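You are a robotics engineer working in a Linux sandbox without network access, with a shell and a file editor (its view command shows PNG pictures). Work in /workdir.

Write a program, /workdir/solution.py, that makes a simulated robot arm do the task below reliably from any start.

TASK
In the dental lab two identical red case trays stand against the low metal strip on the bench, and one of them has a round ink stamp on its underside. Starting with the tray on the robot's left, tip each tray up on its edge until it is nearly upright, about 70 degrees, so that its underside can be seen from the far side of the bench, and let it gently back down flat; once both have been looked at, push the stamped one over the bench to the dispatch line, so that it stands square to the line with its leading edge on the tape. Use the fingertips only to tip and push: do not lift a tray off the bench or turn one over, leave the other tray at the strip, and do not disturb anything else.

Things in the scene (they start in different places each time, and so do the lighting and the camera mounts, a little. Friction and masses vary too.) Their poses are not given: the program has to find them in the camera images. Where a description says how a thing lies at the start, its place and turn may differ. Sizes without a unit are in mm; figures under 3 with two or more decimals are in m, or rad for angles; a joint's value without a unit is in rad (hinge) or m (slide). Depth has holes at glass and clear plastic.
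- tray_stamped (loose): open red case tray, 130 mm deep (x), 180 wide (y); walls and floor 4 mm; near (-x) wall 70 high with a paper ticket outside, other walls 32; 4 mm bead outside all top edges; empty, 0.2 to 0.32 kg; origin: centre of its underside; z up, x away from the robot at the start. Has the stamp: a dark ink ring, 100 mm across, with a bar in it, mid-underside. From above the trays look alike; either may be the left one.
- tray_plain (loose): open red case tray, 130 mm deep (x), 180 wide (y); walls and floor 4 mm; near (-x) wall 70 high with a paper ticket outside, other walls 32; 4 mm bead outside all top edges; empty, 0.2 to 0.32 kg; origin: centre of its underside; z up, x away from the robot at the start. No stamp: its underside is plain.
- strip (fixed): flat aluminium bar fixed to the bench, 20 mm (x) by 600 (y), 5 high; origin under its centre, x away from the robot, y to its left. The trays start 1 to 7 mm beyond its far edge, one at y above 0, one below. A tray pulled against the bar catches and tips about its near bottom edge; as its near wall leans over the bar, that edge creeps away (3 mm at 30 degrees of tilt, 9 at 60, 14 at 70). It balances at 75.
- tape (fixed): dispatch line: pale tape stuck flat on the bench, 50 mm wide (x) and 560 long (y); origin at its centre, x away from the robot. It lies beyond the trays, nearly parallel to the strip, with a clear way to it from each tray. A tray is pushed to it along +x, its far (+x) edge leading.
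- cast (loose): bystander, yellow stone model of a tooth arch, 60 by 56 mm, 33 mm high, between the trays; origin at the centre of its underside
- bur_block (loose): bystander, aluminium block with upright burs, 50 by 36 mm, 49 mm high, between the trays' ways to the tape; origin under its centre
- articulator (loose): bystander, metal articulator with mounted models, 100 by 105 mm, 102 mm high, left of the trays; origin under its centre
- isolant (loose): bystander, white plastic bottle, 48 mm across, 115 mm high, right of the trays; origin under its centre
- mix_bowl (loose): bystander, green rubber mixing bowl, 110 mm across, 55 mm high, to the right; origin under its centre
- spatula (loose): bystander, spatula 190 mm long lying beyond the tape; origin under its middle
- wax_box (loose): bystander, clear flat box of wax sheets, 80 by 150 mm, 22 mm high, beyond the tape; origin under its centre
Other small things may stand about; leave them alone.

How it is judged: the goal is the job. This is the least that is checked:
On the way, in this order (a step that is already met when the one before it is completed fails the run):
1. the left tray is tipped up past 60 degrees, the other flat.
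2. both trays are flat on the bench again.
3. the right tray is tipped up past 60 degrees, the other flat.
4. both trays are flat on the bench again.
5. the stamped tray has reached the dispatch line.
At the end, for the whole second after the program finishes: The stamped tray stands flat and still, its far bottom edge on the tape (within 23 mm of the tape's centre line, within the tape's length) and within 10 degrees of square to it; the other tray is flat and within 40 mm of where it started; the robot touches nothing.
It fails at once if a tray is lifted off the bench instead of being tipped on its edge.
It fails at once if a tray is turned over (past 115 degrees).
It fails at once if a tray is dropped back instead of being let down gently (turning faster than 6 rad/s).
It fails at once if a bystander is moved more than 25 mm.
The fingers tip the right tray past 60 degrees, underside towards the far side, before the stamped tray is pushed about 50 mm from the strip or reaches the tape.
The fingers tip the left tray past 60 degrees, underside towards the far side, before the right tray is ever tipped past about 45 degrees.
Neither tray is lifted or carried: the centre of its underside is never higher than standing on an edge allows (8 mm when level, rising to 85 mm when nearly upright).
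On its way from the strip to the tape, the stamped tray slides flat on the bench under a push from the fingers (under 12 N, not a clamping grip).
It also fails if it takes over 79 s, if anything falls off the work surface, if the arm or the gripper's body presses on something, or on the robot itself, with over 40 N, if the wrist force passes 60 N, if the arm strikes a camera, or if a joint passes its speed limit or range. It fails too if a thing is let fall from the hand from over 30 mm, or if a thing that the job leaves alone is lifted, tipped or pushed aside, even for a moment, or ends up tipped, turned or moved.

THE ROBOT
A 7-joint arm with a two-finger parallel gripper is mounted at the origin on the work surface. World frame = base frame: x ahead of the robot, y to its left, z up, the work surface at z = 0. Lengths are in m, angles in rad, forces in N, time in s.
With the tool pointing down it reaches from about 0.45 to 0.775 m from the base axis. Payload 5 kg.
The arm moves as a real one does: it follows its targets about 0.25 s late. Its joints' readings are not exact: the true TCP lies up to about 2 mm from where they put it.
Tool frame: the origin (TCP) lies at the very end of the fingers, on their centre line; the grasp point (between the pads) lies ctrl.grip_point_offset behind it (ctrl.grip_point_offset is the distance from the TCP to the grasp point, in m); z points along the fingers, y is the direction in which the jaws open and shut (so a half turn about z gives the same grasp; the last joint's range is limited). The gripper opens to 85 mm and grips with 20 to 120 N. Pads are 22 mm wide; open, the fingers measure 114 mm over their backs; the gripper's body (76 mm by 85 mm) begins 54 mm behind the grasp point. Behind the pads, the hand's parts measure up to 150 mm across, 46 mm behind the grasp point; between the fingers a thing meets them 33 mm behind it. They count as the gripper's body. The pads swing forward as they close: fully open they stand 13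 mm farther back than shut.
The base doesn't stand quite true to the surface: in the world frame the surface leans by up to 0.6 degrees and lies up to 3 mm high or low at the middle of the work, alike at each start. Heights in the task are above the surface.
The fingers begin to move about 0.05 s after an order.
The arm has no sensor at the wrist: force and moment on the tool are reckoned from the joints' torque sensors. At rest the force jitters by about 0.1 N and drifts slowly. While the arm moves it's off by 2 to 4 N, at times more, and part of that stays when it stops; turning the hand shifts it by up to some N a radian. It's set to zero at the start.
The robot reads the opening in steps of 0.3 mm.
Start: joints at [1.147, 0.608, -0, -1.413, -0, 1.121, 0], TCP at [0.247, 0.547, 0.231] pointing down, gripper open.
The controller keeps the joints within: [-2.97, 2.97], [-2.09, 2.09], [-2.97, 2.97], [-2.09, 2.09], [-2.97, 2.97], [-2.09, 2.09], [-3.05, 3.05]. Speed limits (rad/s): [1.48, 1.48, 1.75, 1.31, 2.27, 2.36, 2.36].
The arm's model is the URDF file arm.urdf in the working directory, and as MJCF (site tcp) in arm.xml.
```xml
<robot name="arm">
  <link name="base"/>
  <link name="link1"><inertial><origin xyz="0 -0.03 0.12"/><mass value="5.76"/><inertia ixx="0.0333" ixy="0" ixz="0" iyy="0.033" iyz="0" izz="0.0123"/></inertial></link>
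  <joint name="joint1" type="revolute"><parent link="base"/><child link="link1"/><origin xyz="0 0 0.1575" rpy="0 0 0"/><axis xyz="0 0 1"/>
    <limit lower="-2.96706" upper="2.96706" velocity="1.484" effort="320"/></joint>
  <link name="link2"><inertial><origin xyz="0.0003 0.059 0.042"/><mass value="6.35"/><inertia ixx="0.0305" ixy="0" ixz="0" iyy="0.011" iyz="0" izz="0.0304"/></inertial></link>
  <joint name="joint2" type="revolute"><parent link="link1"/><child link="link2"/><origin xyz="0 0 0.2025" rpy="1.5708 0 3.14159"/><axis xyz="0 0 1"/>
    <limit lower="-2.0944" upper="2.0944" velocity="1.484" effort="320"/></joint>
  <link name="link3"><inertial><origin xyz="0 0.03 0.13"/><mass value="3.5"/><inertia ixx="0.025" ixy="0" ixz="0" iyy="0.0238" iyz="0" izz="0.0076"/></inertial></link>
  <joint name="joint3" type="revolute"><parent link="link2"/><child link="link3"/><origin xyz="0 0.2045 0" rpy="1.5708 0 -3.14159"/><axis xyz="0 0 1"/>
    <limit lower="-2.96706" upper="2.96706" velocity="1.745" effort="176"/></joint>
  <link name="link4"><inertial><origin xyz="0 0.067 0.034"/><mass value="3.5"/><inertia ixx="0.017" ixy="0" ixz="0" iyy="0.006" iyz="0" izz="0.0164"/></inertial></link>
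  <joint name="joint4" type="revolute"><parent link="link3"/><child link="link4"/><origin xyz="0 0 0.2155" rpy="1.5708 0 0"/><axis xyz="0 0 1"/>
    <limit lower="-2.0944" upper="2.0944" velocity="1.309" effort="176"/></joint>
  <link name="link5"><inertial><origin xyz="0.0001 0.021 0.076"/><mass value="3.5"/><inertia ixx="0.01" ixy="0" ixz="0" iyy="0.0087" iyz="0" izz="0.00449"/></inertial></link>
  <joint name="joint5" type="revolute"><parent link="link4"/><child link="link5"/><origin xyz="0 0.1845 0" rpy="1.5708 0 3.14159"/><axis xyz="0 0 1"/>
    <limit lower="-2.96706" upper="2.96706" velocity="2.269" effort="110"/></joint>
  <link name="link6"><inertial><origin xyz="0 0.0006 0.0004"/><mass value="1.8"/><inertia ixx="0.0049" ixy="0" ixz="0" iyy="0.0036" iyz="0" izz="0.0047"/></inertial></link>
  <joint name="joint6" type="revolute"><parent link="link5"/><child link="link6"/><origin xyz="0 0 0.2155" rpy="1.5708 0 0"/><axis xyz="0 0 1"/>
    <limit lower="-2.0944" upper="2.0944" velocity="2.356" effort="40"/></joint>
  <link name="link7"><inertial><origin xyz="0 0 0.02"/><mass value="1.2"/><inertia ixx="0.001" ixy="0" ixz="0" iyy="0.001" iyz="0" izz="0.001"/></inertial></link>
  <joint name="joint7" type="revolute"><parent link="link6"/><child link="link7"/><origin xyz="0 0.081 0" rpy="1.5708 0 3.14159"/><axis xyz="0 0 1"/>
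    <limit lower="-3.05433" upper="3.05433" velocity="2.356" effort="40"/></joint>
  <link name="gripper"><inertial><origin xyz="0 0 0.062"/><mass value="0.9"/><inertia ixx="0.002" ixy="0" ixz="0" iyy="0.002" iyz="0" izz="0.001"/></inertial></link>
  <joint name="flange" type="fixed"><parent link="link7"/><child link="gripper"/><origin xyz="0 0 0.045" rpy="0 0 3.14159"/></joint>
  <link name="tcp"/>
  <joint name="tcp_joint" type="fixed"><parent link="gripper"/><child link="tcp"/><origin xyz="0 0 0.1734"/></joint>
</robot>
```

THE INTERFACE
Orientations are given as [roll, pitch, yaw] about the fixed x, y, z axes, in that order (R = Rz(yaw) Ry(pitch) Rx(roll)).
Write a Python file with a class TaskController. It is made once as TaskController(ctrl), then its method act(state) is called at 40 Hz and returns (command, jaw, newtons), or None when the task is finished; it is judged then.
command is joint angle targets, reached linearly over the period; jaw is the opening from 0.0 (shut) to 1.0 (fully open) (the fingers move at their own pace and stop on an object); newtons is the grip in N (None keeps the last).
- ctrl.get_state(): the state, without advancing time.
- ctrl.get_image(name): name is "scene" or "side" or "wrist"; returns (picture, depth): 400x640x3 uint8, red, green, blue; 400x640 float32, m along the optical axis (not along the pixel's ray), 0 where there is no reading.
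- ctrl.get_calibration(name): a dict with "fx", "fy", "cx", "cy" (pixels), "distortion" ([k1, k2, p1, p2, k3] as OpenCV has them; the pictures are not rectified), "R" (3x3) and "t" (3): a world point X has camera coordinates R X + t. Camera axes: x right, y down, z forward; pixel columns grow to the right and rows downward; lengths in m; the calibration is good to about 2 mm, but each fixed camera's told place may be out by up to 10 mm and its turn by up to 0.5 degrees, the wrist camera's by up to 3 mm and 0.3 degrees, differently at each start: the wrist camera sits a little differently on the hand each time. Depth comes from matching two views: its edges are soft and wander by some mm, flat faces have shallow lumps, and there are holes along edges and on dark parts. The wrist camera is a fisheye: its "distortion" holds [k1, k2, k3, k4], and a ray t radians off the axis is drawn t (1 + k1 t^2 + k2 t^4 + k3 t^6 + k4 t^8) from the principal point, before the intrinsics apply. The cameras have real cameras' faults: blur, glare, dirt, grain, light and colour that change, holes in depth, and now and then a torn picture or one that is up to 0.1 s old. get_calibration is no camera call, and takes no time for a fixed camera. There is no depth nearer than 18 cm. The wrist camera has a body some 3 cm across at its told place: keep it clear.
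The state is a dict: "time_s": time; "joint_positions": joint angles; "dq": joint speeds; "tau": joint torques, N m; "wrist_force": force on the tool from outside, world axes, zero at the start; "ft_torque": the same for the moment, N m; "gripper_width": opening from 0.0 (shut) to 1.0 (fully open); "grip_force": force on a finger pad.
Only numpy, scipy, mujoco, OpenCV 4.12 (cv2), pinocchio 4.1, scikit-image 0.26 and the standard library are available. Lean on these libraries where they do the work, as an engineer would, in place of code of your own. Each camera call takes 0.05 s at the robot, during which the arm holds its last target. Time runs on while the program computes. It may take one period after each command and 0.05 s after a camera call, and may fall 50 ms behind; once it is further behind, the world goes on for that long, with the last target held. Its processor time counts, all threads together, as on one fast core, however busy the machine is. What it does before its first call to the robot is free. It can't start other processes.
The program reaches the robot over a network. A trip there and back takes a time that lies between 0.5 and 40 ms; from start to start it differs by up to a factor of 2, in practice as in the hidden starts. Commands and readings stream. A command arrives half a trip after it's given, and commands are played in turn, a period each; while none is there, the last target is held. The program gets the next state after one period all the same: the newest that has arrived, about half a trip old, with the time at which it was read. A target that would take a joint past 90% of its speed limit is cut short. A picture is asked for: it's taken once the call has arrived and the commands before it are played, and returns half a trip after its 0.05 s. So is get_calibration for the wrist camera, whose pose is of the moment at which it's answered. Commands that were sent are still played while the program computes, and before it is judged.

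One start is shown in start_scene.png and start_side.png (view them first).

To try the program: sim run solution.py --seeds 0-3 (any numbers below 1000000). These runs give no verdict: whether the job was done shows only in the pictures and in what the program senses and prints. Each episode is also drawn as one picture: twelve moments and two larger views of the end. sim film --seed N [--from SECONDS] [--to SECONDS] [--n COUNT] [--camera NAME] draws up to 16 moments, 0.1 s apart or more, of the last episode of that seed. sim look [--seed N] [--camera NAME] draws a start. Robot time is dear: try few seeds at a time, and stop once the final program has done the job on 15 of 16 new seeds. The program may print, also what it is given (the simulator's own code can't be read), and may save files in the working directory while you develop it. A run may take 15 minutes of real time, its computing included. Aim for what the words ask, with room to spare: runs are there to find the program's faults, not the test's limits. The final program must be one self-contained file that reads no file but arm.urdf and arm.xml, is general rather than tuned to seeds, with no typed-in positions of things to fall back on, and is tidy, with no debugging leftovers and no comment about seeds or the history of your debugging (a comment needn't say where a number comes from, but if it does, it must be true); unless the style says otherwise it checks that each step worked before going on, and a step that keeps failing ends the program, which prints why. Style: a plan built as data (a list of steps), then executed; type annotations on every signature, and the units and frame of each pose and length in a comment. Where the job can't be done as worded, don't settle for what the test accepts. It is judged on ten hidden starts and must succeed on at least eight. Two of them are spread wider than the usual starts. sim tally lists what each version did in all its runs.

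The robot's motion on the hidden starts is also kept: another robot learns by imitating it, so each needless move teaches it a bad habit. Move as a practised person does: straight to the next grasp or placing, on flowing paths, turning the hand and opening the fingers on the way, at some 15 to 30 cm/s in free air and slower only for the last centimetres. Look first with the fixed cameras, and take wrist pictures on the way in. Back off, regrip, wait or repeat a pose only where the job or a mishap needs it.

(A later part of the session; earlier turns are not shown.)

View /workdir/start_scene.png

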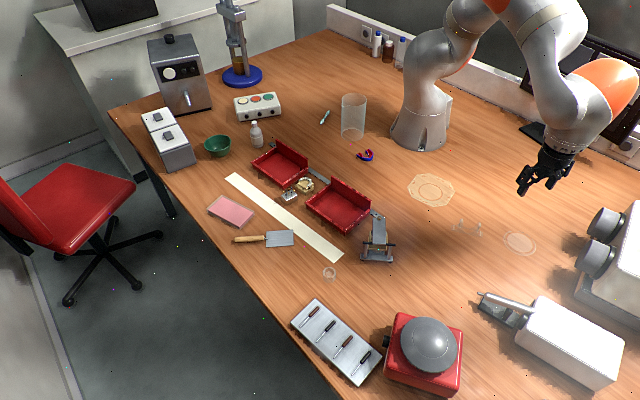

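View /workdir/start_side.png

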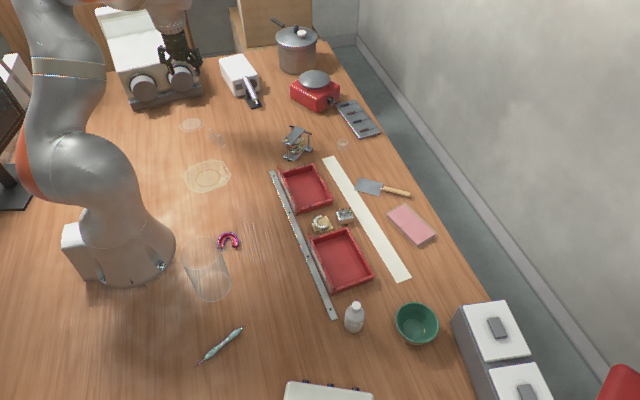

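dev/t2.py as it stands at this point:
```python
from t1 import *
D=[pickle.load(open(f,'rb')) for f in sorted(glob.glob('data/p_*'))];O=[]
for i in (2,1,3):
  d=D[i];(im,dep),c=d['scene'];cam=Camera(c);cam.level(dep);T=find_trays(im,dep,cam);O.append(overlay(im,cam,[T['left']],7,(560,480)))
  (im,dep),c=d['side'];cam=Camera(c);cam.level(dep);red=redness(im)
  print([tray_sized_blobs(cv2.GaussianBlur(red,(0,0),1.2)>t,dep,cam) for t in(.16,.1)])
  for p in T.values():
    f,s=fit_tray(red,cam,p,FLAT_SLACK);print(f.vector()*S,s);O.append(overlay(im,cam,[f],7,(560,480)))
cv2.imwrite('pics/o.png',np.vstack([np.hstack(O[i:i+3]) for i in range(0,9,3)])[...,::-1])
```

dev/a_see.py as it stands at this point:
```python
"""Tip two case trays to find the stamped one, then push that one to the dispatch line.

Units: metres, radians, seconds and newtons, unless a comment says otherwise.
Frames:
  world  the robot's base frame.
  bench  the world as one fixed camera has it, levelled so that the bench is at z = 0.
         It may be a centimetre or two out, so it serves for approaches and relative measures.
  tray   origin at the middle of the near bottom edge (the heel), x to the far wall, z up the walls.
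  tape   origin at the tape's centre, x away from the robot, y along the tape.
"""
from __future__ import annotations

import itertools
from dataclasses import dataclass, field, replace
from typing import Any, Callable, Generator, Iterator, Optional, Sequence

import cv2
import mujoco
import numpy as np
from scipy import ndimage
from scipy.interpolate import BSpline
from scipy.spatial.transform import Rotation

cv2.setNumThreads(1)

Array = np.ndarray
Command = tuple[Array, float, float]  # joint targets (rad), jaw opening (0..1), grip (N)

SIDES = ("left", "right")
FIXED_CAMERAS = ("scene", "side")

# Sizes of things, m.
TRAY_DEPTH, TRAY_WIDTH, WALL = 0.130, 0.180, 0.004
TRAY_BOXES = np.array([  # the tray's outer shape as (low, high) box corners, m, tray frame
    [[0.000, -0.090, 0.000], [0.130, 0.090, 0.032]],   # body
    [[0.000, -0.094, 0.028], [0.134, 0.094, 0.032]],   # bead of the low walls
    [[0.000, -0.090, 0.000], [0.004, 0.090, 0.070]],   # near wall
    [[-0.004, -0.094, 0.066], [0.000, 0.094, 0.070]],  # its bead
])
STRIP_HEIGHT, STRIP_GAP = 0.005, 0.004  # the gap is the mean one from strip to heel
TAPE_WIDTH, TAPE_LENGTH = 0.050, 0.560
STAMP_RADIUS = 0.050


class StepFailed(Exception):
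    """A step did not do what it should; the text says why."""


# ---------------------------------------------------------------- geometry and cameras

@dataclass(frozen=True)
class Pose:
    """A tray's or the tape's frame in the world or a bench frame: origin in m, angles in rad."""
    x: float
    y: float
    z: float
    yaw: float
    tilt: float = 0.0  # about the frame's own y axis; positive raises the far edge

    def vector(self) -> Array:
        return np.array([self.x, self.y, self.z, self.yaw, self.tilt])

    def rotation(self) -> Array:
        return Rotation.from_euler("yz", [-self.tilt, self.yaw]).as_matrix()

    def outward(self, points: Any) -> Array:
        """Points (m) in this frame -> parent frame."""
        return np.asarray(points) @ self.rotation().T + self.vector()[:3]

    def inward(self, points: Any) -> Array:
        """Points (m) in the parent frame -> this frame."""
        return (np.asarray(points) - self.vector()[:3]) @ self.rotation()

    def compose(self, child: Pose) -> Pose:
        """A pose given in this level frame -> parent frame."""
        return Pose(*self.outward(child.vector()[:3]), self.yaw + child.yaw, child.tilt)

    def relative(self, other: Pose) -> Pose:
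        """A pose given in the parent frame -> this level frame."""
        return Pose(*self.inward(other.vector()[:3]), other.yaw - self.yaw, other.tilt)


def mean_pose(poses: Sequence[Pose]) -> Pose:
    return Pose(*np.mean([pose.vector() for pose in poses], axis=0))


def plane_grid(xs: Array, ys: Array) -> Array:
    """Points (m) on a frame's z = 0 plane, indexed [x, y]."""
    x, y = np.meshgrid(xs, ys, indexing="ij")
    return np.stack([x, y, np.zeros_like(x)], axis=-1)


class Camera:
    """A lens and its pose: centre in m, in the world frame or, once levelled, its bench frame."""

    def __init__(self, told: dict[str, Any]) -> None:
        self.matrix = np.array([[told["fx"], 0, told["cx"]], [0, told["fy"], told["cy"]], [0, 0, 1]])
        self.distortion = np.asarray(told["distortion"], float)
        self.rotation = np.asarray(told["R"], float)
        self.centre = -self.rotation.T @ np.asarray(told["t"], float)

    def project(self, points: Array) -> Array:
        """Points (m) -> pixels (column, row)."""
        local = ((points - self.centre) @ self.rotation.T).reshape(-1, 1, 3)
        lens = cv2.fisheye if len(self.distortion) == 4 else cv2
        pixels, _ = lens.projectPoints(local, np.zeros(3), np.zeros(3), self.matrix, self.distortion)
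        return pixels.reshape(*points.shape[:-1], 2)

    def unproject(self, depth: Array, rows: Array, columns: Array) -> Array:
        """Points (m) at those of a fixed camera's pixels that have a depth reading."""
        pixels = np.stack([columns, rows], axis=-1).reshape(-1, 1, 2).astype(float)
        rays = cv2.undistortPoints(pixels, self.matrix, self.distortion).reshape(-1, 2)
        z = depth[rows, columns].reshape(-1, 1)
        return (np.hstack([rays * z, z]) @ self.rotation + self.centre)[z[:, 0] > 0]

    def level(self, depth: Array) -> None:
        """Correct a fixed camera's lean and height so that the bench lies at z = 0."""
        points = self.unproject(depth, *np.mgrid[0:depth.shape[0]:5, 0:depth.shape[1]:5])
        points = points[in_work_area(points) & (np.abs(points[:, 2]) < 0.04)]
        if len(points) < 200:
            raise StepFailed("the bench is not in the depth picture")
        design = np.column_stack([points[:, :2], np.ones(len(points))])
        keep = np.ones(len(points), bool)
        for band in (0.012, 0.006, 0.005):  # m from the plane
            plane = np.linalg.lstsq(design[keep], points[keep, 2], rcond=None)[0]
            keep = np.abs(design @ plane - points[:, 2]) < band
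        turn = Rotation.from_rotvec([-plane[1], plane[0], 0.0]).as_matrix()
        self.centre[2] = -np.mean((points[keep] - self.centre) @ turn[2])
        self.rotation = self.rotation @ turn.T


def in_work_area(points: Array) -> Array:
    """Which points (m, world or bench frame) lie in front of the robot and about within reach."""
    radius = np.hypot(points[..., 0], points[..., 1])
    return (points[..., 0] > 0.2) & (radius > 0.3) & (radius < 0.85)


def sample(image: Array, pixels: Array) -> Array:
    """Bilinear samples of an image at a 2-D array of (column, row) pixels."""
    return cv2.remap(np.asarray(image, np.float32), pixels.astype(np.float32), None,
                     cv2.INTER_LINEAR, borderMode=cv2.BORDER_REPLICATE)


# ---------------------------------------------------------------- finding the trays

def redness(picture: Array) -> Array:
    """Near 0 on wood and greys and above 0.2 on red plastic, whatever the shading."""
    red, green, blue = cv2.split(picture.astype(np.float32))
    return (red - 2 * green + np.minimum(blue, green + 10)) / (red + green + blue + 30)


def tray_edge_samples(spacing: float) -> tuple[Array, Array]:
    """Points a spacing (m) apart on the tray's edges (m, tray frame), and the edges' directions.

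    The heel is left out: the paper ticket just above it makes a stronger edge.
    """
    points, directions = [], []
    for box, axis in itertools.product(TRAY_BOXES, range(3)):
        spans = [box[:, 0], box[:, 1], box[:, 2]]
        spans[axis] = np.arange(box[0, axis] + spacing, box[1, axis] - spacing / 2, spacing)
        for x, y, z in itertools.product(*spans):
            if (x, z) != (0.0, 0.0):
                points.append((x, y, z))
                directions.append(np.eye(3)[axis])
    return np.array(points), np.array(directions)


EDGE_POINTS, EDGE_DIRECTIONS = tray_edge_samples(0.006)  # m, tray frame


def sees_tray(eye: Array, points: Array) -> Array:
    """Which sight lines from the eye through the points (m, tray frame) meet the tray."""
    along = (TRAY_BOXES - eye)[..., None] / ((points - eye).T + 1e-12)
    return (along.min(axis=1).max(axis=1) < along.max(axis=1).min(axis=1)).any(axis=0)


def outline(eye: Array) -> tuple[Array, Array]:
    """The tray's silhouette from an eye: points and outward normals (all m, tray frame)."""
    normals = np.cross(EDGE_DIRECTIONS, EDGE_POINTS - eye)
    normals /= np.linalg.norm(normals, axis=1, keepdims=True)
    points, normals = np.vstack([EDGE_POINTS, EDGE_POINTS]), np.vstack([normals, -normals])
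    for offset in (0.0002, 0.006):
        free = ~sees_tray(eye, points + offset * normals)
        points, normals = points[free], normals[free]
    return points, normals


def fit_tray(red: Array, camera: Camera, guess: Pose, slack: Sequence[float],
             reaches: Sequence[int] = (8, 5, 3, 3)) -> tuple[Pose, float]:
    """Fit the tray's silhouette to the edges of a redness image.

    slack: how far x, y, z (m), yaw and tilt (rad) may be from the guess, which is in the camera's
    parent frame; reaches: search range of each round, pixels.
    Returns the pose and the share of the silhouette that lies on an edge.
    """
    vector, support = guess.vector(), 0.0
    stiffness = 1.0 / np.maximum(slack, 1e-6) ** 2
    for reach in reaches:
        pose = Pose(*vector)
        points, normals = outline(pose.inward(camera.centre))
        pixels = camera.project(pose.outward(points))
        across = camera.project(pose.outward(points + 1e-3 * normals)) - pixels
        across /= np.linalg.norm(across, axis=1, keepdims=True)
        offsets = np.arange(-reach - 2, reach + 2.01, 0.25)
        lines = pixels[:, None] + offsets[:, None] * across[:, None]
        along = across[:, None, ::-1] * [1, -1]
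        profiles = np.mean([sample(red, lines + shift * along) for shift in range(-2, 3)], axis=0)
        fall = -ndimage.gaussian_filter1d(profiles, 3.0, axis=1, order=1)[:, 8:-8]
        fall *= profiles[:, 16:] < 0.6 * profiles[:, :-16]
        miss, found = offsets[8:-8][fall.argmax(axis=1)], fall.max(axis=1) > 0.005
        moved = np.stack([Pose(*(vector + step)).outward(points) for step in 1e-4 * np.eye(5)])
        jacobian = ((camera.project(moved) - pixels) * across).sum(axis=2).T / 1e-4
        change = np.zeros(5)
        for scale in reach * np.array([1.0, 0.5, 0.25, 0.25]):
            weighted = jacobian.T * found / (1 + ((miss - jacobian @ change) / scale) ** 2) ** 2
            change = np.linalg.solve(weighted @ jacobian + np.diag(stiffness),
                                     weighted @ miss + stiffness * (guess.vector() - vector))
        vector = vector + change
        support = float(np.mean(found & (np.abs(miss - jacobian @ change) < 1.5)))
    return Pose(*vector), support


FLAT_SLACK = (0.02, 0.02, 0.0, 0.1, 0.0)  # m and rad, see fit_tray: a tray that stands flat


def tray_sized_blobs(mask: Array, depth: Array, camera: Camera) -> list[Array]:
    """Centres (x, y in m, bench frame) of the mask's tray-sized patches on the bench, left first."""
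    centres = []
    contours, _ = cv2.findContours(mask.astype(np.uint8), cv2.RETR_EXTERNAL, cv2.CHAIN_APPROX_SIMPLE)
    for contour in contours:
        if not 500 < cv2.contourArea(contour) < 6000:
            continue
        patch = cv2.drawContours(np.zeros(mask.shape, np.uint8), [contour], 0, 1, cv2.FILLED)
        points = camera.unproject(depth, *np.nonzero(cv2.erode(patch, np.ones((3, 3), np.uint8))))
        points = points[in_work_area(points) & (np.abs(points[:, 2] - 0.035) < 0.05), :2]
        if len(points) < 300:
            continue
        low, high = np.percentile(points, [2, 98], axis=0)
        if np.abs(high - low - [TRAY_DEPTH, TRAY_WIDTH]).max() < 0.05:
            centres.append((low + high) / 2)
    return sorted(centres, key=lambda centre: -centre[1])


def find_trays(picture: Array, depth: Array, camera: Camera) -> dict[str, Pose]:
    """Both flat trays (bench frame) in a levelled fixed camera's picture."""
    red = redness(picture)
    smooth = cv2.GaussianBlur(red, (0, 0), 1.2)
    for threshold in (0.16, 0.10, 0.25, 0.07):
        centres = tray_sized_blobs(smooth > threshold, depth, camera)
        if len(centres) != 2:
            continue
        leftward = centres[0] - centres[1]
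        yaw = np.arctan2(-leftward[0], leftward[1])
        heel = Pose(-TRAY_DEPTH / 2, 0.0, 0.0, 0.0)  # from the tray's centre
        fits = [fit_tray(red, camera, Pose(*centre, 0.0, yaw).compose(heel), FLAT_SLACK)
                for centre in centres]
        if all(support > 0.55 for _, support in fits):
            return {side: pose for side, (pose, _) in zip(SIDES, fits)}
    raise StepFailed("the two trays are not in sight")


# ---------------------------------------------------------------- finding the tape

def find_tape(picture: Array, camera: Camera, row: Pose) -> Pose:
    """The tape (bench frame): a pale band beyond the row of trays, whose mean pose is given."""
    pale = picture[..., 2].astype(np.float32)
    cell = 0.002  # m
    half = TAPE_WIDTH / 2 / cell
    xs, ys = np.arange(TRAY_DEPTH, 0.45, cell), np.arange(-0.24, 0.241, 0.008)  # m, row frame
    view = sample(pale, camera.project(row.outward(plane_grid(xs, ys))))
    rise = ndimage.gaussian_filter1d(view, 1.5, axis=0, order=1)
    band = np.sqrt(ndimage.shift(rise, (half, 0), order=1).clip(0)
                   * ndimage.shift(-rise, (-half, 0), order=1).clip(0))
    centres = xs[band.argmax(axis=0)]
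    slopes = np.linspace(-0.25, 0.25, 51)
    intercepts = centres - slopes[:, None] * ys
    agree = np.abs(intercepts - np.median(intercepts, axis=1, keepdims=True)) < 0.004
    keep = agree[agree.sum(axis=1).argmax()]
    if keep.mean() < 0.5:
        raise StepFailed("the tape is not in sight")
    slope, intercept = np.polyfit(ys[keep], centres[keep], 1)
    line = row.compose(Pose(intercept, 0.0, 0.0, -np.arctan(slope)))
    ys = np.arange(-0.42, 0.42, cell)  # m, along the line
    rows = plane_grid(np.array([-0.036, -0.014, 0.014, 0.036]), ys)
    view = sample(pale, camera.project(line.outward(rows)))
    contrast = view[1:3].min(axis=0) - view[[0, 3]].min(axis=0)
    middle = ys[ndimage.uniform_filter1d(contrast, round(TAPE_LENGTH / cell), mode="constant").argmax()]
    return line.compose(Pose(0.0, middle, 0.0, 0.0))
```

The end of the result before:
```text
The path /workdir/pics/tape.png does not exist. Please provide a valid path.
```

```bash
cd /workdir; sed -i 's/O.append(overlay(im,cam,\[f\],7,(560,480)))/O.append(overlay(np.dstack([np.clip(red*700,0,255).astype(np.uint8)]*3),cam,[f],7,(560,480)))/; s/for i in (2,1,3)/for i in (2,3)/; s/range(0,9,3)/range(0,6,3)/' dev/t2.py; python3 dev/t2.py
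```

View /workdir/pics/o.png

```text
[[array([0.5, 0.2]), array([ 0.5, -0.1])], [array([0.5, 0.2]), array([ 0.5, -0.1])]]
[436.4 216.   -0.   -1.1  -0. ] 0.8421052631578947
[440.1 -65.7  -0.    0.5   0. ] 0.5333333333333333
[[array([0.5, 0.1]), array([ 0.6, -0.2])], [array([0.5, 0.1]), array([ 0.6, -0.2])]]
[472.7 105.5  -0.    6.4   0. ] 0.6630434782608695
[ 510.6 -166.    -0.     8.6   -0. ] 0.5340909090909091
```

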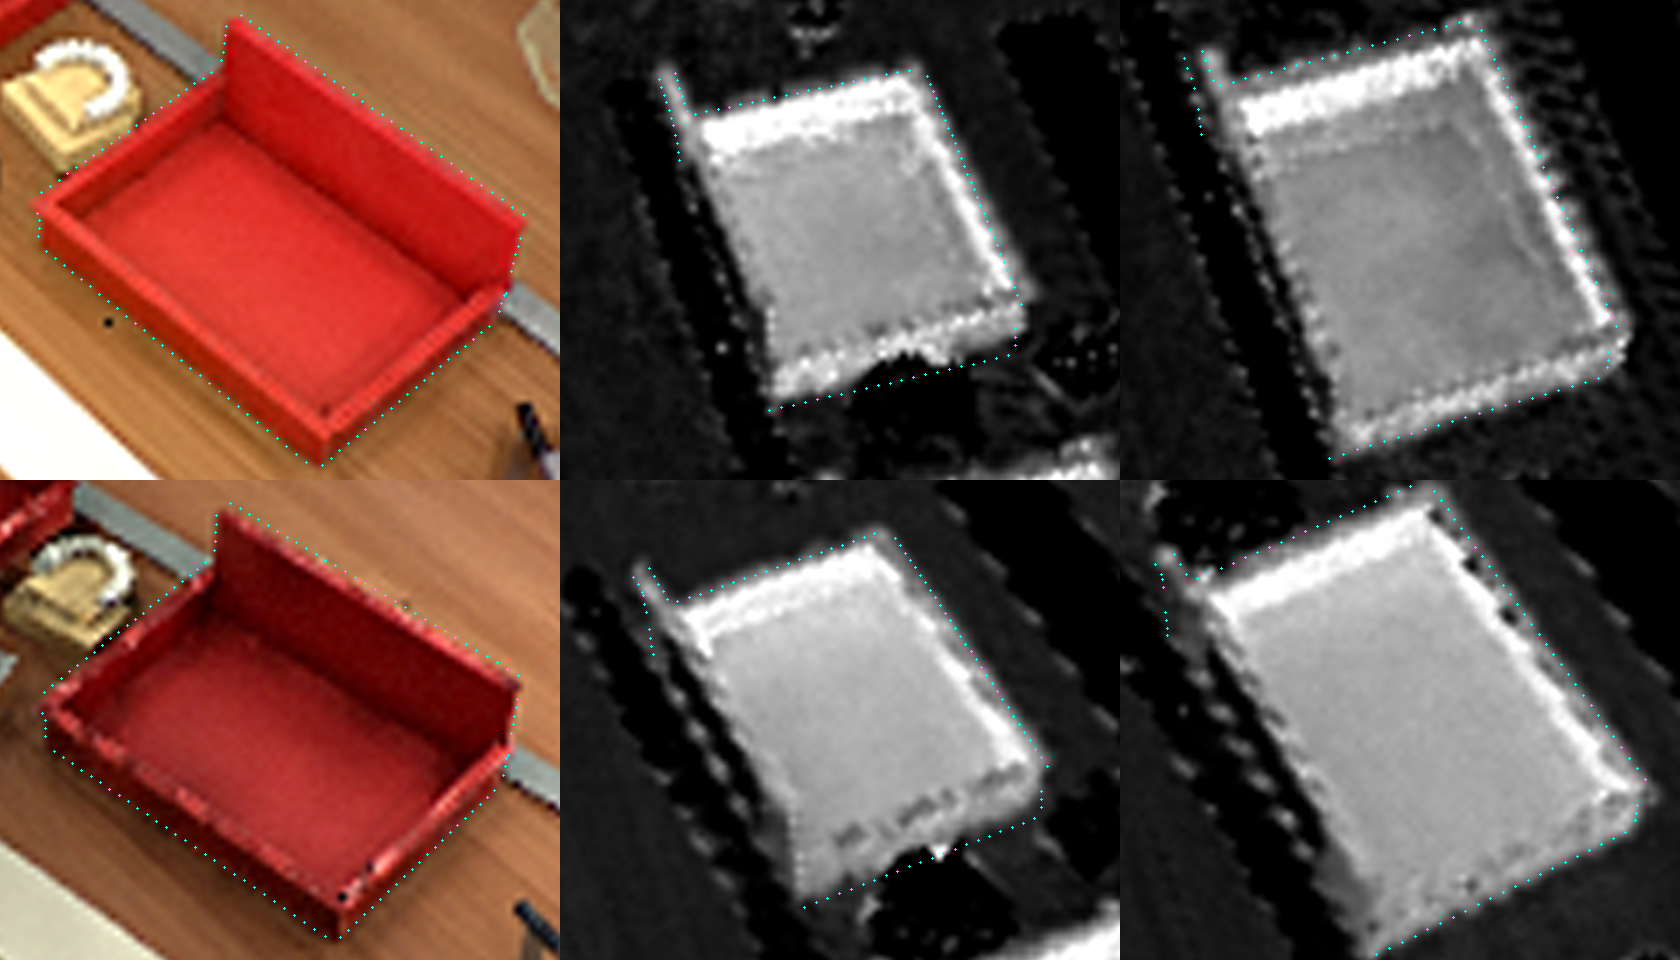

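```bash
cd /workdir; python3 - <<'E'
s=open('dev/a_see.py').read()
s=s.replace('''        fall = -ndimage''','''        # Shaded inner walls are redder than the rim; the cap keeps their edges out.
        profiles = profiles.clip(0.02, 0.55 * np.percentile(profiles.max(axis=1), 60))
        fall = -ndimage''').replace('fall.max(axis=1) > 0.005','fall.max(axis=1) > 0.003')
open('dev/a_see.py','w').write(s)
E
python3 dev/t1.py && echo done
```

```text
scen 0.05 dz 2.0 [442.3 235.5  -7.1] [403.9 -63.6  -8.1] R in L [   0.7 -150.8   -0.5] tape [221.8  10.   -3. ] ['1.00', '0.98']
side 0.04 dz 3.0 [446.5 236.4  -7.6] [407.8 -65.3  -8.6] R in L [   2.  -152.1   -0.5] tape [220.8  14.   -2.2] ['0.88', '0.94']
scen 0.03 dz -3.5 [449.2  67.3 -10.2] [ 395.4 -264.5  -10.8] R in L [   3.6 -168.    -0.3] tape [228.7  30.    3. ] ['1.00', '0.98']
side 0.03 dz -2.2 [455.4  63.4  -9.6] [ 404.4 -266.5  -10. ] R in L [   3.  -166.9   -0.2] tape [226.9  30.    2.6] ['0.99', '0.99']
scen 0.03 dz 0.8 [439.3 217.    2.8] [448.1 -69.7   2. ] R in L [  -1.6 -143.4   -0.4] tape [203.8   0.   -2.9] ['1.00', '1.00']
side 0.03 dz -3.8 [440.4 217.5   1.6] [446.1 -66.6   0.9] R in L [  -0.3 -142.1   -0.4] tape [204.9   4.   -2.3] ['0.95', '1.00']
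scen 0.03 dz 2.2 [477.2 112.    8.1] [ 516.7 -161.3    8. ] R in L [   0.4 -138.    -0. ] tape [210.7   0.   -0.3] ['1.00', '0.98']
side 0.03 dz 0.2 [474.1 108.3   8. ] [ 512.5 -165.4    7.8] R in L [   0.2 -138.2   -0.1] tape [210.5   0.   -0.4] ['0.93', '0.92']
scen 0.03 dz -3.0 [446.2 266.7  -7.5] [407.1 -26.8  -7.7] R in L [  -0.  -148.    -0.1] tape [222.5 -12.   -2.1] ['0.91', '0.97']
side 0.03 dz 2.4 [446.7 263.7  -7.9] [407.4 -30.6  -7.9] R in L [   0.7 -148.5   -0. ] tape [221.9 -10.   -1.8] ['0.97', '0.97']
scen 0.03 dz -9.6 [467.3  55.1  -1.7] [ 457.4 -218.4   -1. ] R in L [  -1.7 -136.8    0.4] tape [234.2   4.   -1.7] ['1.00', '0.93']
side 0.03 dz -0.9 [459.   62.7  -1.3] [ 446.3 -212.1   -1.5] R in L [  -2.9 -137.5   -0.1] tape [235.6   4.   -2.2] ['0.99', '0.99']
scen 0.03 dz 1.9 [450.1 308.1  -2.5] [431.1   4.   -4.3] R in L [  -0.4 -152.3   -0.9] tape [202.7 -24.   -3.3] ['0.95', '0.98']
side 0.03 dz -3.1 [441.  303.1  -3.3] [423.8   2.1  -5.2] R in L [   2.6 -150.7   -0.9] tape [201.8 -20.   -2.6] ['0.97', '0.95']
scen 0.03 dz -0.8 [463.2 291.6  -5.6] [434.8 -12.7  -5.1] R in L [  -0.1 -152.8    0.3] tape [211.3  24.    2.3] ['1.00', '1.00']
side 0.03 dz -3.6 [456.9 290.3  -5.6] [431.  -14.3  -4.8] R in L [   1.  -152.9    0.4] tape [212.   26.    2.8] ['0.99', '1.00']
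scen 0.03 dz 0.8 [439.3 217.    2.8] [448.1 -69.7   2. ] R in L [  -1.6 -143.4   -0.4] tape [203.8   0.   -2.9] ['1.00', '1.00']
side 0.03 dz -3.8 [440.4 217.5   1.6] [446.1 -66.6   0.9] R in L [  -0.3 -142.1   -0.4] tape [204.9   4.   -2.3] ['0.95', '1.00']
  wrist left [443.8 205.1   8.1   2.5  -0. ] 0.7558139534883721
  wrist right [450.  -76.5   8.7   2.1   0. ] 1.0
  wrist left [445.7 223.  -11.    3.4  -0. ] 0.6831683168316832
  wrist right [451.8 -80.2   4.7   2.3  -0. ] 0.6548672566371682
scen 0.03 dz 2.0 [442.3 235.5  -7.1] [403.9 -63.6  -8.1] R in L [   0.7 -150.8   -0.5] tape [221.8  10.   -3. ] ['1.00', '0.98']
side 0.04 dz 3.0 [446.5 236.4  -7.6] [407.8 -65.3  -8.6] R in L [   2.  -152.1   -0.5] tape [220.8  14.   -2.2] ['0.88', '0.94']
  wrist left [451.9 226.1   1.9  -7.1  -0. ] 0.7444444444444445
  wrist right [413.  -71.8   3.4  -7.9   0. ] 0.979381443298969
  wrist left [449.1 219.    7.5  -6.9  -0. ] 0.5517241379310345
  wrist right [412.1 -74.3   3.6  -8.7  -0. ] 0.8181818181818182
done
```

View /workdir/pics/tape.png

View /workdir/pics/o.png

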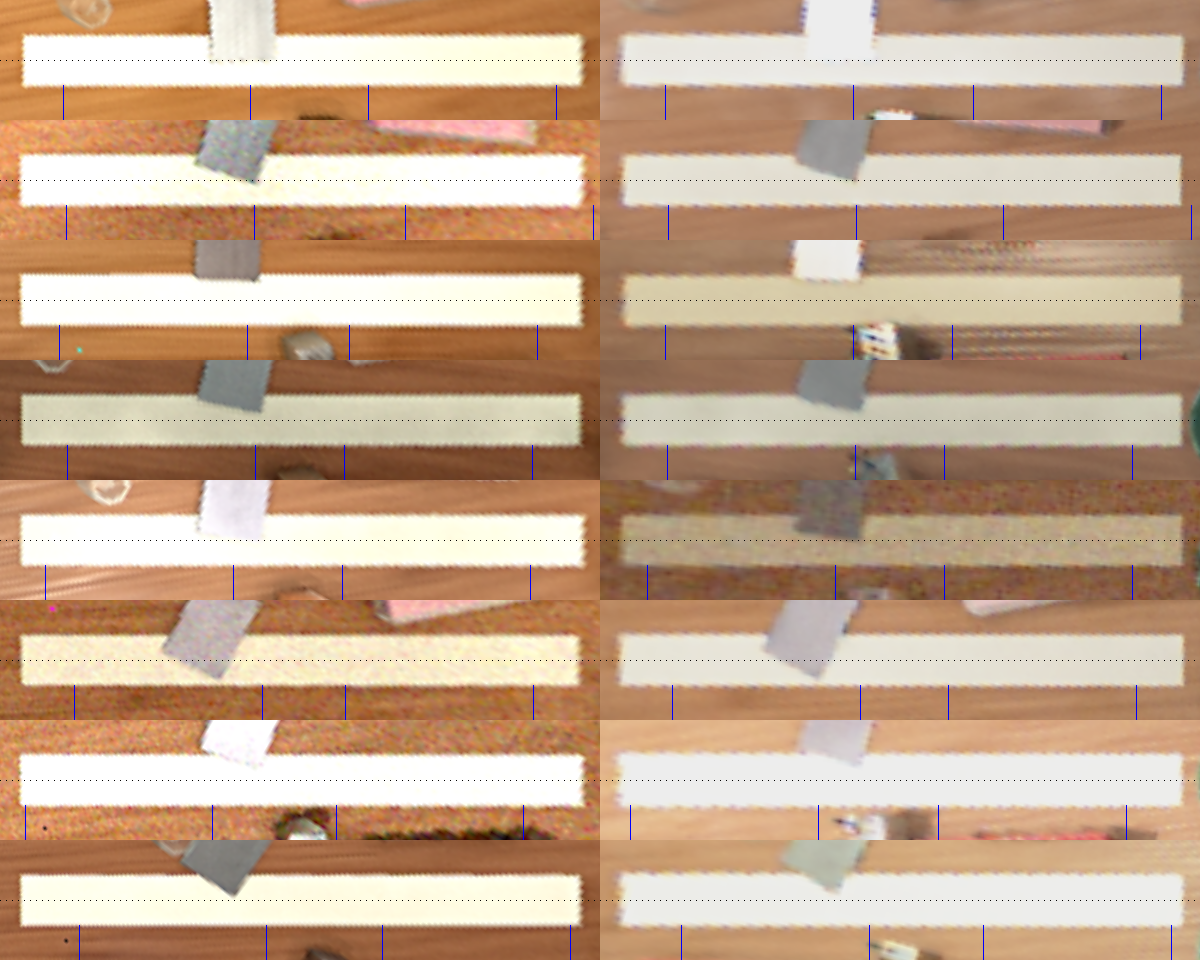

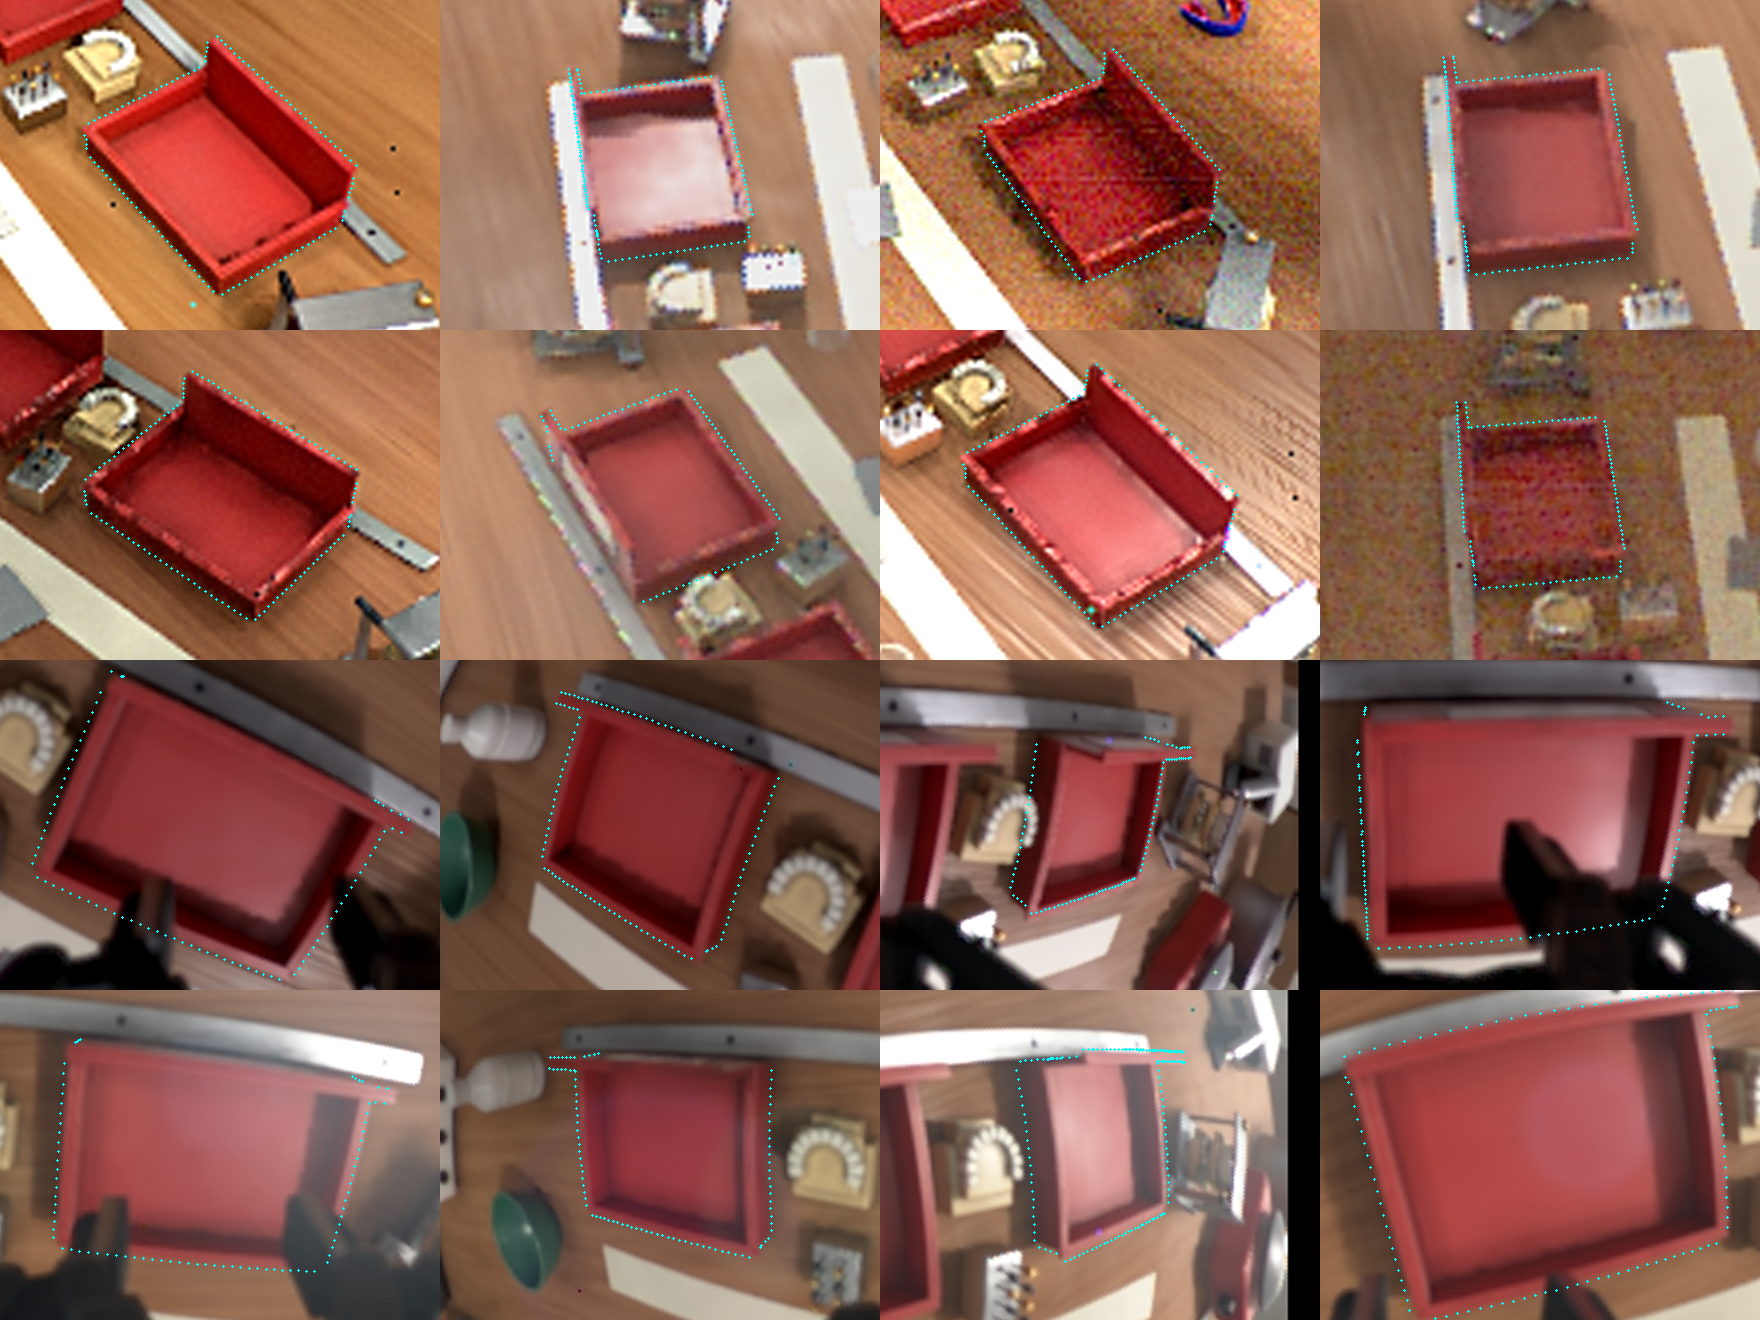

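```bash
cd /workdir; cat > dev/c_move.py <<'E'


# ---------------------------------------------------------------- the arm and its paths
# A hand pose is [x, y, z, yaw]: the point midway between the fingertips' ends (m, world frame)
# and the hand's heading (rad). The fingers point down, side by side, the wrist camera outward.

PERIOD = 0.025         # s
JAW, GRIP = 0.6, 20.0  # opening (0..1) that spreads the fingertips along a wall; N
TIP_RETREAT = 0.003    # m that the fingertips stand behind the TCP at that opening
PAD_HALF = 0.011       # m, half a pad's width
WRIST_LENGTH = 0.2994  # m from the wrist's centre to the TCP
WRIST_RADII = (0.420, 0.785)  # m from the base axis, within which the elbow is in its range


class Arm:
    """Kinematics, with joint 3 held so that the elbow stays up."""

    def __init__(self) -> None:
        self.model = mujoco.MjModel.from_xml_path("arm.xml")
        self.data = mujoco.MjData(self.model)
        self.site = self.model.site("tcp").id

    def tcp(self, joints: Array) -> tuple[Array, Array]:
        """The TCP's position (m) and rotation matrix, world frame."""
        self.data.qpos[:] = joints
        mujoco.mj_kinematics(self.model, self.data)
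        mujoco.mj_comPos(self.model, self.data)
        return self.data.site_xpos[self.site].copy(), self.data.site_xmat[self.site].reshape(3, 3).copy()

    def hand(self, joints: Array) -> Array:
        position, rotation = self.tcp(joints)
        return np.append(position - TIP_RETREAT * rotation[:, 2], np.arctan2(rotation[1, 0], rotation[0, 0]))

    def solve(self, hand: Array, joints: Array) -> Array:
        """Joint angles near the given ones for a hand pose; the hand leans only to gain reach."""
        radius = np.hypot(hand[0], hand[1])
        lean = (np.clip(radius, *WRIST_RADII) - radius) / WRIST_LENGTH
        lean /= np.cos(np.arctan2(hand[1], hand[0]) - hand[3])
        wanted = Rotation.from_euler("xyz", [np.pi, lean, hand[3]]).as_matrix()
        jacobian = np.zeros((6, 7))
        for _ in range(20):
            position, rotation = self.tcp(joints)
            error = np.append(hand[:3] + TIP_RETREAT * wanted[:, 2] - position,
                              Rotation.from_matrix(wanted @ rotation.T).as_rotvec())
            if np.abs(error).max() < 1e-5 and np.all(np.abs(joints) < self.model.jnt_range[:, 1] - 0.01):
                return joints
            mujoco.mj_jacSite(self.model, self.data, jacobian[:3], jacobian[3:], self.site)
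            jacobian[:, 2] = 0.0
            joints = joints + np.linalg.lstsq(jacobian, error, rcond=1e-4)[0]
        raise StepFailed(f"the hand pose {hand.round(3)} is out of reach")


def hand_at(frame: Pose, x: float, y: float, z: float) -> Array:
    """The hand pose at a point (m) of a level frame given in the world, and square to it."""
    return np.append(frame.outward([x, y, z]), frame.yaw)


def curve(*hands: Array) -> Array:
    """A smooth path of hand poses from the first to the last, rounding those between."""
    degree = min(len(hands) - 1, 2)
    knots = np.r_[np.zeros(degree), np.linspace(0, 1, len(hands) - degree + 1), np.ones(degree)]
    return BSpline(knots, np.array(hands), degree)(np.linspace(0, 1, 120))


def paced(legs: Sequence[tuple[Array, float]], acceleration: float) -> Array:
    """Hand poses a period apart, from rest to rest, along legs of (path, top speed in m/s)."""
    path = np.vstack([poses for poses, _ in legs])
    squared = np.concatenate([np.full(len(poses), speed ** 2) for poses, speed in legs])
    squared[[0, -1]] = 0.0
    steps = np.linalg.norm(np.diff(path, axis=0) * [1, 1, 1, 0.1], axis=1) + 1e-9
    ramp = 2 * acceleration * np.r_[0.0, np.cumsum(steps)]
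    squared = np.minimum(np.minimum.accumulate(squared - ramp) + ramp,
                         np.minimum.accumulate((squared + ramp)[::-1])[::-1] - ramp)
    speeds = np.sqrt(squared.clip(0))
    times = np.r_[0.0, np.cumsum(2 * steps / (speeds[1:] + speeds[:-1]))]
    ticks = np.arange(-PERIOD, times[-1] + 3 * PERIOD, PERIOD)
    poses = np.column_stack([np.interp(ticks, times, column) for column in path.T])
    return ndimage.uniform_filter1d(poses, 5, axis=0, mode="nearest")


HOLD_UP, HOLD_DOWN = 0.049, 0.058  # m up the near wall at which the fingertips bear


def tipping_arc(strip: Pose, tilts: Array, holds: Array | float) -> Array:
    """Hand poses that hold a tray at the tilts (rad), the fingertips inside its near wall.

    strip: the foot of the strip's far edge at this tray, world frame; holds: m up the wall.
    """
    creep = STRIP_HEIGHT * np.tan(tilts)
    xs = creep - holds * np.sin(tilts) + WALL * np.cos(tilts) + PAD_HALF
    zs = holds * np.cos(tilts) + WALL * np.sin(tilts)
    points = strip.outward(np.column_stack([xs, np.zeros_like(xs), zs]))
    return np.column_stack([points, np.full_like(xs, strip.yaw)])
E
cat > dev/d_probe.py <<'E'

import pickle,time
class TaskController:
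    def __init__(s,ctrl):
        s.c=ctrl;s.arm=Arm();s.g=s.go();s.log=[];s.tr=[]
    def act(s,st):
        s.st=st;r=next(s.g,None);s.tr.append(np.r_[st['time_s'],s.h,s.arm.hand(st['joint_positions']),st['wrist_force']])
        if r is None: pickle.dump((s.log,s.tr),open('/workdir/data/t_%d.pkl'%time.time_ns(),'wb'))
        return r
    def mv(s,legs,a):
        for h in paced(legs,a):
            s.h=h;s.q=s.arm.solve(h,s.q);yield s.q,JAW,GRIP
        for i in range(40):
            if np.linalg.norm((s.arm.hand(s.st['joint_positions'])-s.h)[:3])<.001:break
            yield s.q,JAW,GRIP
        print('settle',i,s.st['time_s'])
    def go(s):
        np.set_printoptions(precision=1,suppress=True);S=np.array([1e3,1e3,1e3,57.3,57.3])
        s.q=s.st['joint_positions'];s.h=s.arm.hand(s.q);cams={};T={}
        for n in FIXED_CAMERAS:
            im,dep=s.c.get_image(n);cams[n]=Camera(s.c.get_calibration(n));cams[n].level(dep);T[n]=find_trays(im,dep,cams[n])
        for side in SIDES:
            t=mean_pose([T[n][side] for n in T]);up=s.h.copy();up[2]=.12
            pts=[s.h,hand_at(t,.04,0,.2)] if side=='left' else [s.h,up,hand_at(t,.04,0,.12)]
            yield from s.mv([(curve(*pts,hand_at(t,.04,0,.062)),.28)],.6)
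            im,dep=s.c.get_image('wrist');c=s.c.get_calibration('wrist');cam=Camera(c)
            f,su=fit_tray(redness(im),cam,t,(.02,.02,.01,.1,0),(20,10,5,3));print(side,t.vector()*S,f.vector()*S,su);s.log.append(('wrist',side,im,dep,c,f.vector()))
            strip=replace(f,z=0).compose(Pose(-STRIP_GAP,0,0,0));arc=tipping_arc(strip,np.radians(np.linspace(0,63,80)),HOLD_UP)
            legs=[(curve(s.h,hand_at(strip,.035,0,HOLD_UP),arc[0]),.05),(arc,.04)]
            for deg in(63,68):
                yield from s.mv(legs,.15)
                for n in ('scene','scene','scene','side','wrist'):
                    im,dep=s.c.get_image(n);th=np.radians(deg)
                    cam=cams.get(n) or Camera(s.c.get_calibration(n))
                    g=(T[n][side] if n in T else f).compose(Pose(.005*np.tan(th)-.004,0,0,0,th));p,su=fit_tray(redness(im),cam,g,(.004,.003,.001,.02,.1));print(deg,n,(p.vector()-g.vector())*S,round(su,2))
                    s.log.append((n,side,im,deg,cam.__dict__,p.vector()))
                legs=[(tipping_arc(strip,np.radians(np.linspace(63,68,20)),HOLD_UP),.03)]
            d=np.linspace(68,0,80);arc=tipping_arc(strip,np.radians(d),np.interp(d,[30,62],[HOLD_DOWN,HOLD_UP]))
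            yield from s.mv([(arc,.035),(curve(arc[-1],hand_at(strip,.04,0,.06)),.035)],.15)
            for n in FIXED_CAMERAS:
                p,su=fit_tray(redness(s.c.get_image(n)[0]),cams[n],T[n][side],FLAT_SLACK);print('after',n,T[n][side].relative(p).vector()*S,su)
E
cat dev/a_see.py dev/c_move.py dev/d_probe.py > dev/probe3.py; sim run dev/probe3.py --seeds 0-3
```

```text
seed 0: ran (21.36 s)
  peaks (forces smoothed over 0.04 s; joint_speed as a share of its limit): {'wrist_N': 5.64, 'joint_speed': 0.39}
  printed:
    settle 17 3.35
    left [452.3  65.4   0.   -9.9   0. ] [460.1  66.8   4.2  -9.3   0. ] 0.5714285714285714
    settle 9 5.85
    63 scene [ 3.4 -0.  -0.1  1.5 -2.5] 0.8
    63 scene [ 3.9 -0.2 -0.1  1.2 -2. ] 0.8
    63 scene [ 1.2  0.9 -0.   1.3 -2.9] 0.76
    63 side [-0.9 -0.2 -0.   0.1 -3.6] 0.9
    63 wrist [-2.6  2.  -3.6  0.4 -3.7] 0.5
    settle 6 6.8833
    68 scene [-5.   1.   0.1  0.4 -5.5] 0.83
    68 scene [-3.9  0.9  0.2  0.8 -4.6] 0.85
    68 scene [-4.1  0.7  0.2  0.5 -4.7] 0.81
    68 side [-1.5  0.6  0.1  0.6 -3.4] 0.9
    68 wrist [-3.5 -0.2 -1.1  0.7 -2.8] 0.45
    settle 8 10.3417
    after scene [-4.2 -1.3  0.   1.3 -0. ] 0.8429752066115702
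    after side [-3.4  0.8  0.   1.   0. ] 0.9695121951219512
    settle 16 12.8833
    right [ 399.9 -265.5    0.   -10.4    0. ] [ 409.1 -265.8    5.2   -9.6    0. ] 0.6428571428571429
    settle 9 15.375
    63 scene [ 1.1  0.4 -0.   1.6 -2.2] 0.86
    63 scene [-0.1  0.2  0.1  1.4 -2.4] 0.84
    63 scene [ 1.1  0.3 -0.   1.4 -1.7] 0.84
    63 side [-1.1  0.7  0.   1.2 -2.1] 0.74
    63 wrist [-2.8  3.1 -2.1  1.1 -2.3] 0.49
    settle 6 16.4083
    68 scene [-1.5  0.9 -0.   0.7 -2.9] 0.97
    68 scene [-3.9  0.4  0.2 -0.  -3.5] 0.87
    68 scene [-2.1  0.2  0.1  0.6 -2.6] 0.8
    68 side [-1.4  0.8  0.   1.1 -1.8] 0.73
    68 wrist [-2.6  3.4 -2.2  1.4 -1.5] 0.59
    settle 8 19.8667
    after scene [-3.9 -0.5 -0.   1.4  0. ] 0.952
    after side [-3.6  0.   0.   1.1  0. ] 0.9166666666666666
seed 1: ran (21.36 s)
  peaks (forces smoothed over 0.04 s; joint_speed as a share of its limit): {'wrist_N': 5.08, 'joint_speed': 0.36}
  printed:
    settle 16 3.2083
    left [475.7 110.1  -0.    8.   -0. ] [477.9 112.    3.1   8.5   0. ] 0.6964285714285714
    settle 9 5.7917
    63 scene [-2.6  0.2  0.1  0.1 -5.1] 0.82
    63 scene [-2.4  0.3  0.1  0.2 -4.8] 0.82
    63 scene [-2.2  0.2  0.1  0.3 -4.5] 0.81
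    63 side [-2.2 -0.6  0.1 -0.1 -4.4] 0.82
    63 wrist [-3.1  1.1 -1.8  0.2 -3.8] 0.54
    settle 6 6.85
    68 scene [-2.3  0.5  0.   0.  -4.4] 0.93
    68 scene [-2.5  0.6 -0.   0.2 -4. ] 0.94
    68 scene [-2.6  0.6 -0.   0.1 -4. ] 0.97
    68 side [-3.3 -1.   0.  -0.  -4.6] 0.82
    68 wrist [-3.4 -0.5 -0.2 -0.3 -3.1] 0.42
    settle 9 10.3583
    after scene [-4.1  0.2 -0.   0.1  0. ] 0.860655737704918
    after side [-3.9 -0.1 -0.  -0.5 -0. ] 0.8888888888888888
    settle 16 12.7167
    right [ 514.6 -163.3   -0.     7.9    0. ] [ 517.9 -163.1    4.8    8.4    0. ] 0.7142857142857143
    settle 10 15.2917
    63 scene [-1.  -0.9  0.1  0.3 -2.7] 0.85
    63 scene [-0.6 -0.5  0.1  0.2 -1.9] 0.85
    63 scene [-0.6 -0.6  0.1  0.3 -1.6] 0.85
    63 side [-0.4 -1.1 -0.   0.4 -1.4] 0.74
    63 wrist [-1.9  0.7 -1.4  0.4 -1.3] 0.62
    settle 6 16.35
    68 scene [-1.7 -0.6  0.1  0.7 -1.9] 1.0
    68 scene [-1.2 -0.8  0.1  0.6 -1.4] 1.0
    68 scene [-1.1 -0.7  0.1  0.6 -1.1] 0.99
    68 side [-0.2 -0.9 -0.   0.3 -1. ] 0.73
    68 wrist [-8.1  3.2  0.1  0.1 -3.6] 0.56
    settle 9 19.8583
    after scene [-3.4 -0.  -0.   0.2  0. ] 0.9008264462809917
    after side [-2.7 -1.3  0.   0.2  0. ] 0.8409090909090909
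seed 2: ran (21.16 s)
  peaks (forces smoothed over 0.04 s; joint_speed as a share of its limit): {'wrist_N': 4.49, 'joint_speed': 0.4}
  printed:
    settle 17 2.8917
    left [444.4 235.9  -0.   -7.3  -0. ] [448.3 228.1   1.9  -6.9   0. ] 0.7232142857142857
    settle 9 5.475
    63 scene [-0.2 -0.8  0.1  0.5 -3.6] 0.85
    63 scene [-0.1 -0.9  0.1  0.4 -3.1] 0.82
    63 scene [ 0.  -0.9  0.1  0.4 -2.9] 0.83
    63 side [-2.5 -0.3 -0.   0.2 -4.2] 0.89
    63 wrist [-1.8  0.  -1.9 -0.7 -2.9] 0.64
    settle 6 6.5417
    68 scene [-1.3 -0.9  0.1  0.2 -3.6] 0.8
    68 scene [-1.  -0.7  0.1  0.1 -3.1] 0.77
    68 scene [-1.1 -1.2  0.1  0.2 -2.9] 0.83
    68 side [-3.3  0.2  0.1  0.7 -4.2] 0.95
    68 wrist [-1.5 -0.2 -0.1 -0.8 -2.1] 0.44
    settle 9 10.0667
    after scene [-3.9  0.2 -0.  -0.7 -0. ] 0.9008264462809917
    after side [-3.4 -1.5 -0.  -0.1 -0. ] 0.9056603773584906
    settle 16 12.475
    right [405.8 -64.5  -0.   -8.3   0. ] [409.3 -72.5   2.6  -8.1   0. ] 0.7321428571428571
    settle 9 15.0583
    63 scene [-1.  -0.3  0.2  0.7 -3.7] 0.82
    63 scene [-2.  -0.2  0.2 -0.1 -4. ] 0.8
    63 scene [-2.4 -0.2  0.2 -0.2 -3.8] 0.78
    63 side [-2.   0.6  0.1  1.  -3.3] 0.77
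    63 wrist [-1.1  3.2  0.2  1.3 -2.4] 0.52
    settle 6 16.1333
    68 scene [-2.1 -0.1  0.2  1.1 -3.9] 0.91
    68 scene [-1.8  0.   0.2  0.9 -3.4] 0.91
    68 scene [-1.8 -0.   0.2  1.  -3. ] 0.89
    68 side [-2.8  1.1  0.1  1.1 -3.6] 0.75
    68 wrist [-5.8  1.  -0.7  0.8 -4.4] 0.73
    settle 9 19.6583
    after scene [-4.3 -0.2 -0.   0.3 -0. ] 0.860655737704918
    after side [-3.7 -0.3  0.   0.6  0. ] 0.8910256410256411
seed 3: ran (21.0 s)
  peaks (forces smoothed over 0.04 s; joint_speed as a share of its limit): {'wrist_N': 4.98, 'joint_speed': 0.38}
  printed:
    settle 17 2.8833
    left [439.9 217.3  -0.    2.2  -0. ] [445.9 211.4   2.8   2.8  -0. ] 0.75
    settle 9 5.4333
    63 scene [-3.1 -0.8  0.3 -0.8 -6.7] 0.83
    63 scene [-3.6 -0.8  0.3 -1.1 -6.5] 0.82
    63 scene [-3.6 -1.   0.3 -1.  -6.4] 0.82
    63 side [-1.7 -1.3 -0.  -0.7 -5.8] 0.9
    63 wrist [-3.1  0.9 -1.6 -1.3 -5.4] 0.48
    settle 6 6.4917
    68 scene [-3.2 -0.2  0.2 -0.4 -6. ] 0.85
    68 scene [-3.2 -0.6  0.2 -0.6 -5.6] 0.83
    68 scene [-3.  -0.4  0.2 -0.5 -5.4] 0.85
    68 side [-2.7 -1.9 -0.1 -0.4 -5.7] 0.87
    68 wrist [-4.7  1.1  0.5 -0.8 -3.1] 0.23
    settle 9 10.0083
    after scene [-3.9 -0.1 -0.  -0.8  0. ] 0.9262295081967213
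    after side [-4.  -0.  -0.  -1.1 -0. ] 0.8723404255319149
    settle 16 12.3667
    right [447.1 -68.2  -0.    1.4  -0. ] [453.6 -76.    4.7   2.    0. ] 0.7053571428571429
    settle 9 14.925
    63 scene [-2.6 -0.   0.2  0.3 -4.8] 0.88
    63 scene [-2.5  0.   0.2  0.3 -4.3] 0.91
    63 scene [-2.3  0.1  0.2  0.3 -4. ] 0.88
    63 side [ 0.3 -2.4 -0.2  0.4 -3.4] 0.78
    63 wrist [-2.3  1.4 -2.3 -0.4 -3.7] 0.64
    settle 6 15.9917
    68 scene [-2.5  0.5  0.1  0.5 -3.9] 0.96
    68 scene [-2.4  0.5  0.1  0.5 -3.5] 0.96
    68 scene [-2.3  0.5  0.1  0.4 -3.3] 0.94
    68 side [-1.1 -2.8 -0.2  0.7 -3.7] 0.78
    68 wrist [3.6 9.3 1.3 0.  1.2] 0.39
    settle 9 19.5
    after scene [-3.6 -0.4 -0.   0.   0. ] 0.9173553719008265
    after side [-3.7 -1.8  0.   0.7 -0. ] 0.9
seed 0 drawn, picture: /workdir/pics/film_14_0.png
seed 1 drawn, picture: /workdir/pics/film_14_1.png
seed 2 drawn, picture: /workdir/pics/film_14_2.png
seed 3 drawn, picture: /workdir/pics/film_14_3.png
4 run
```

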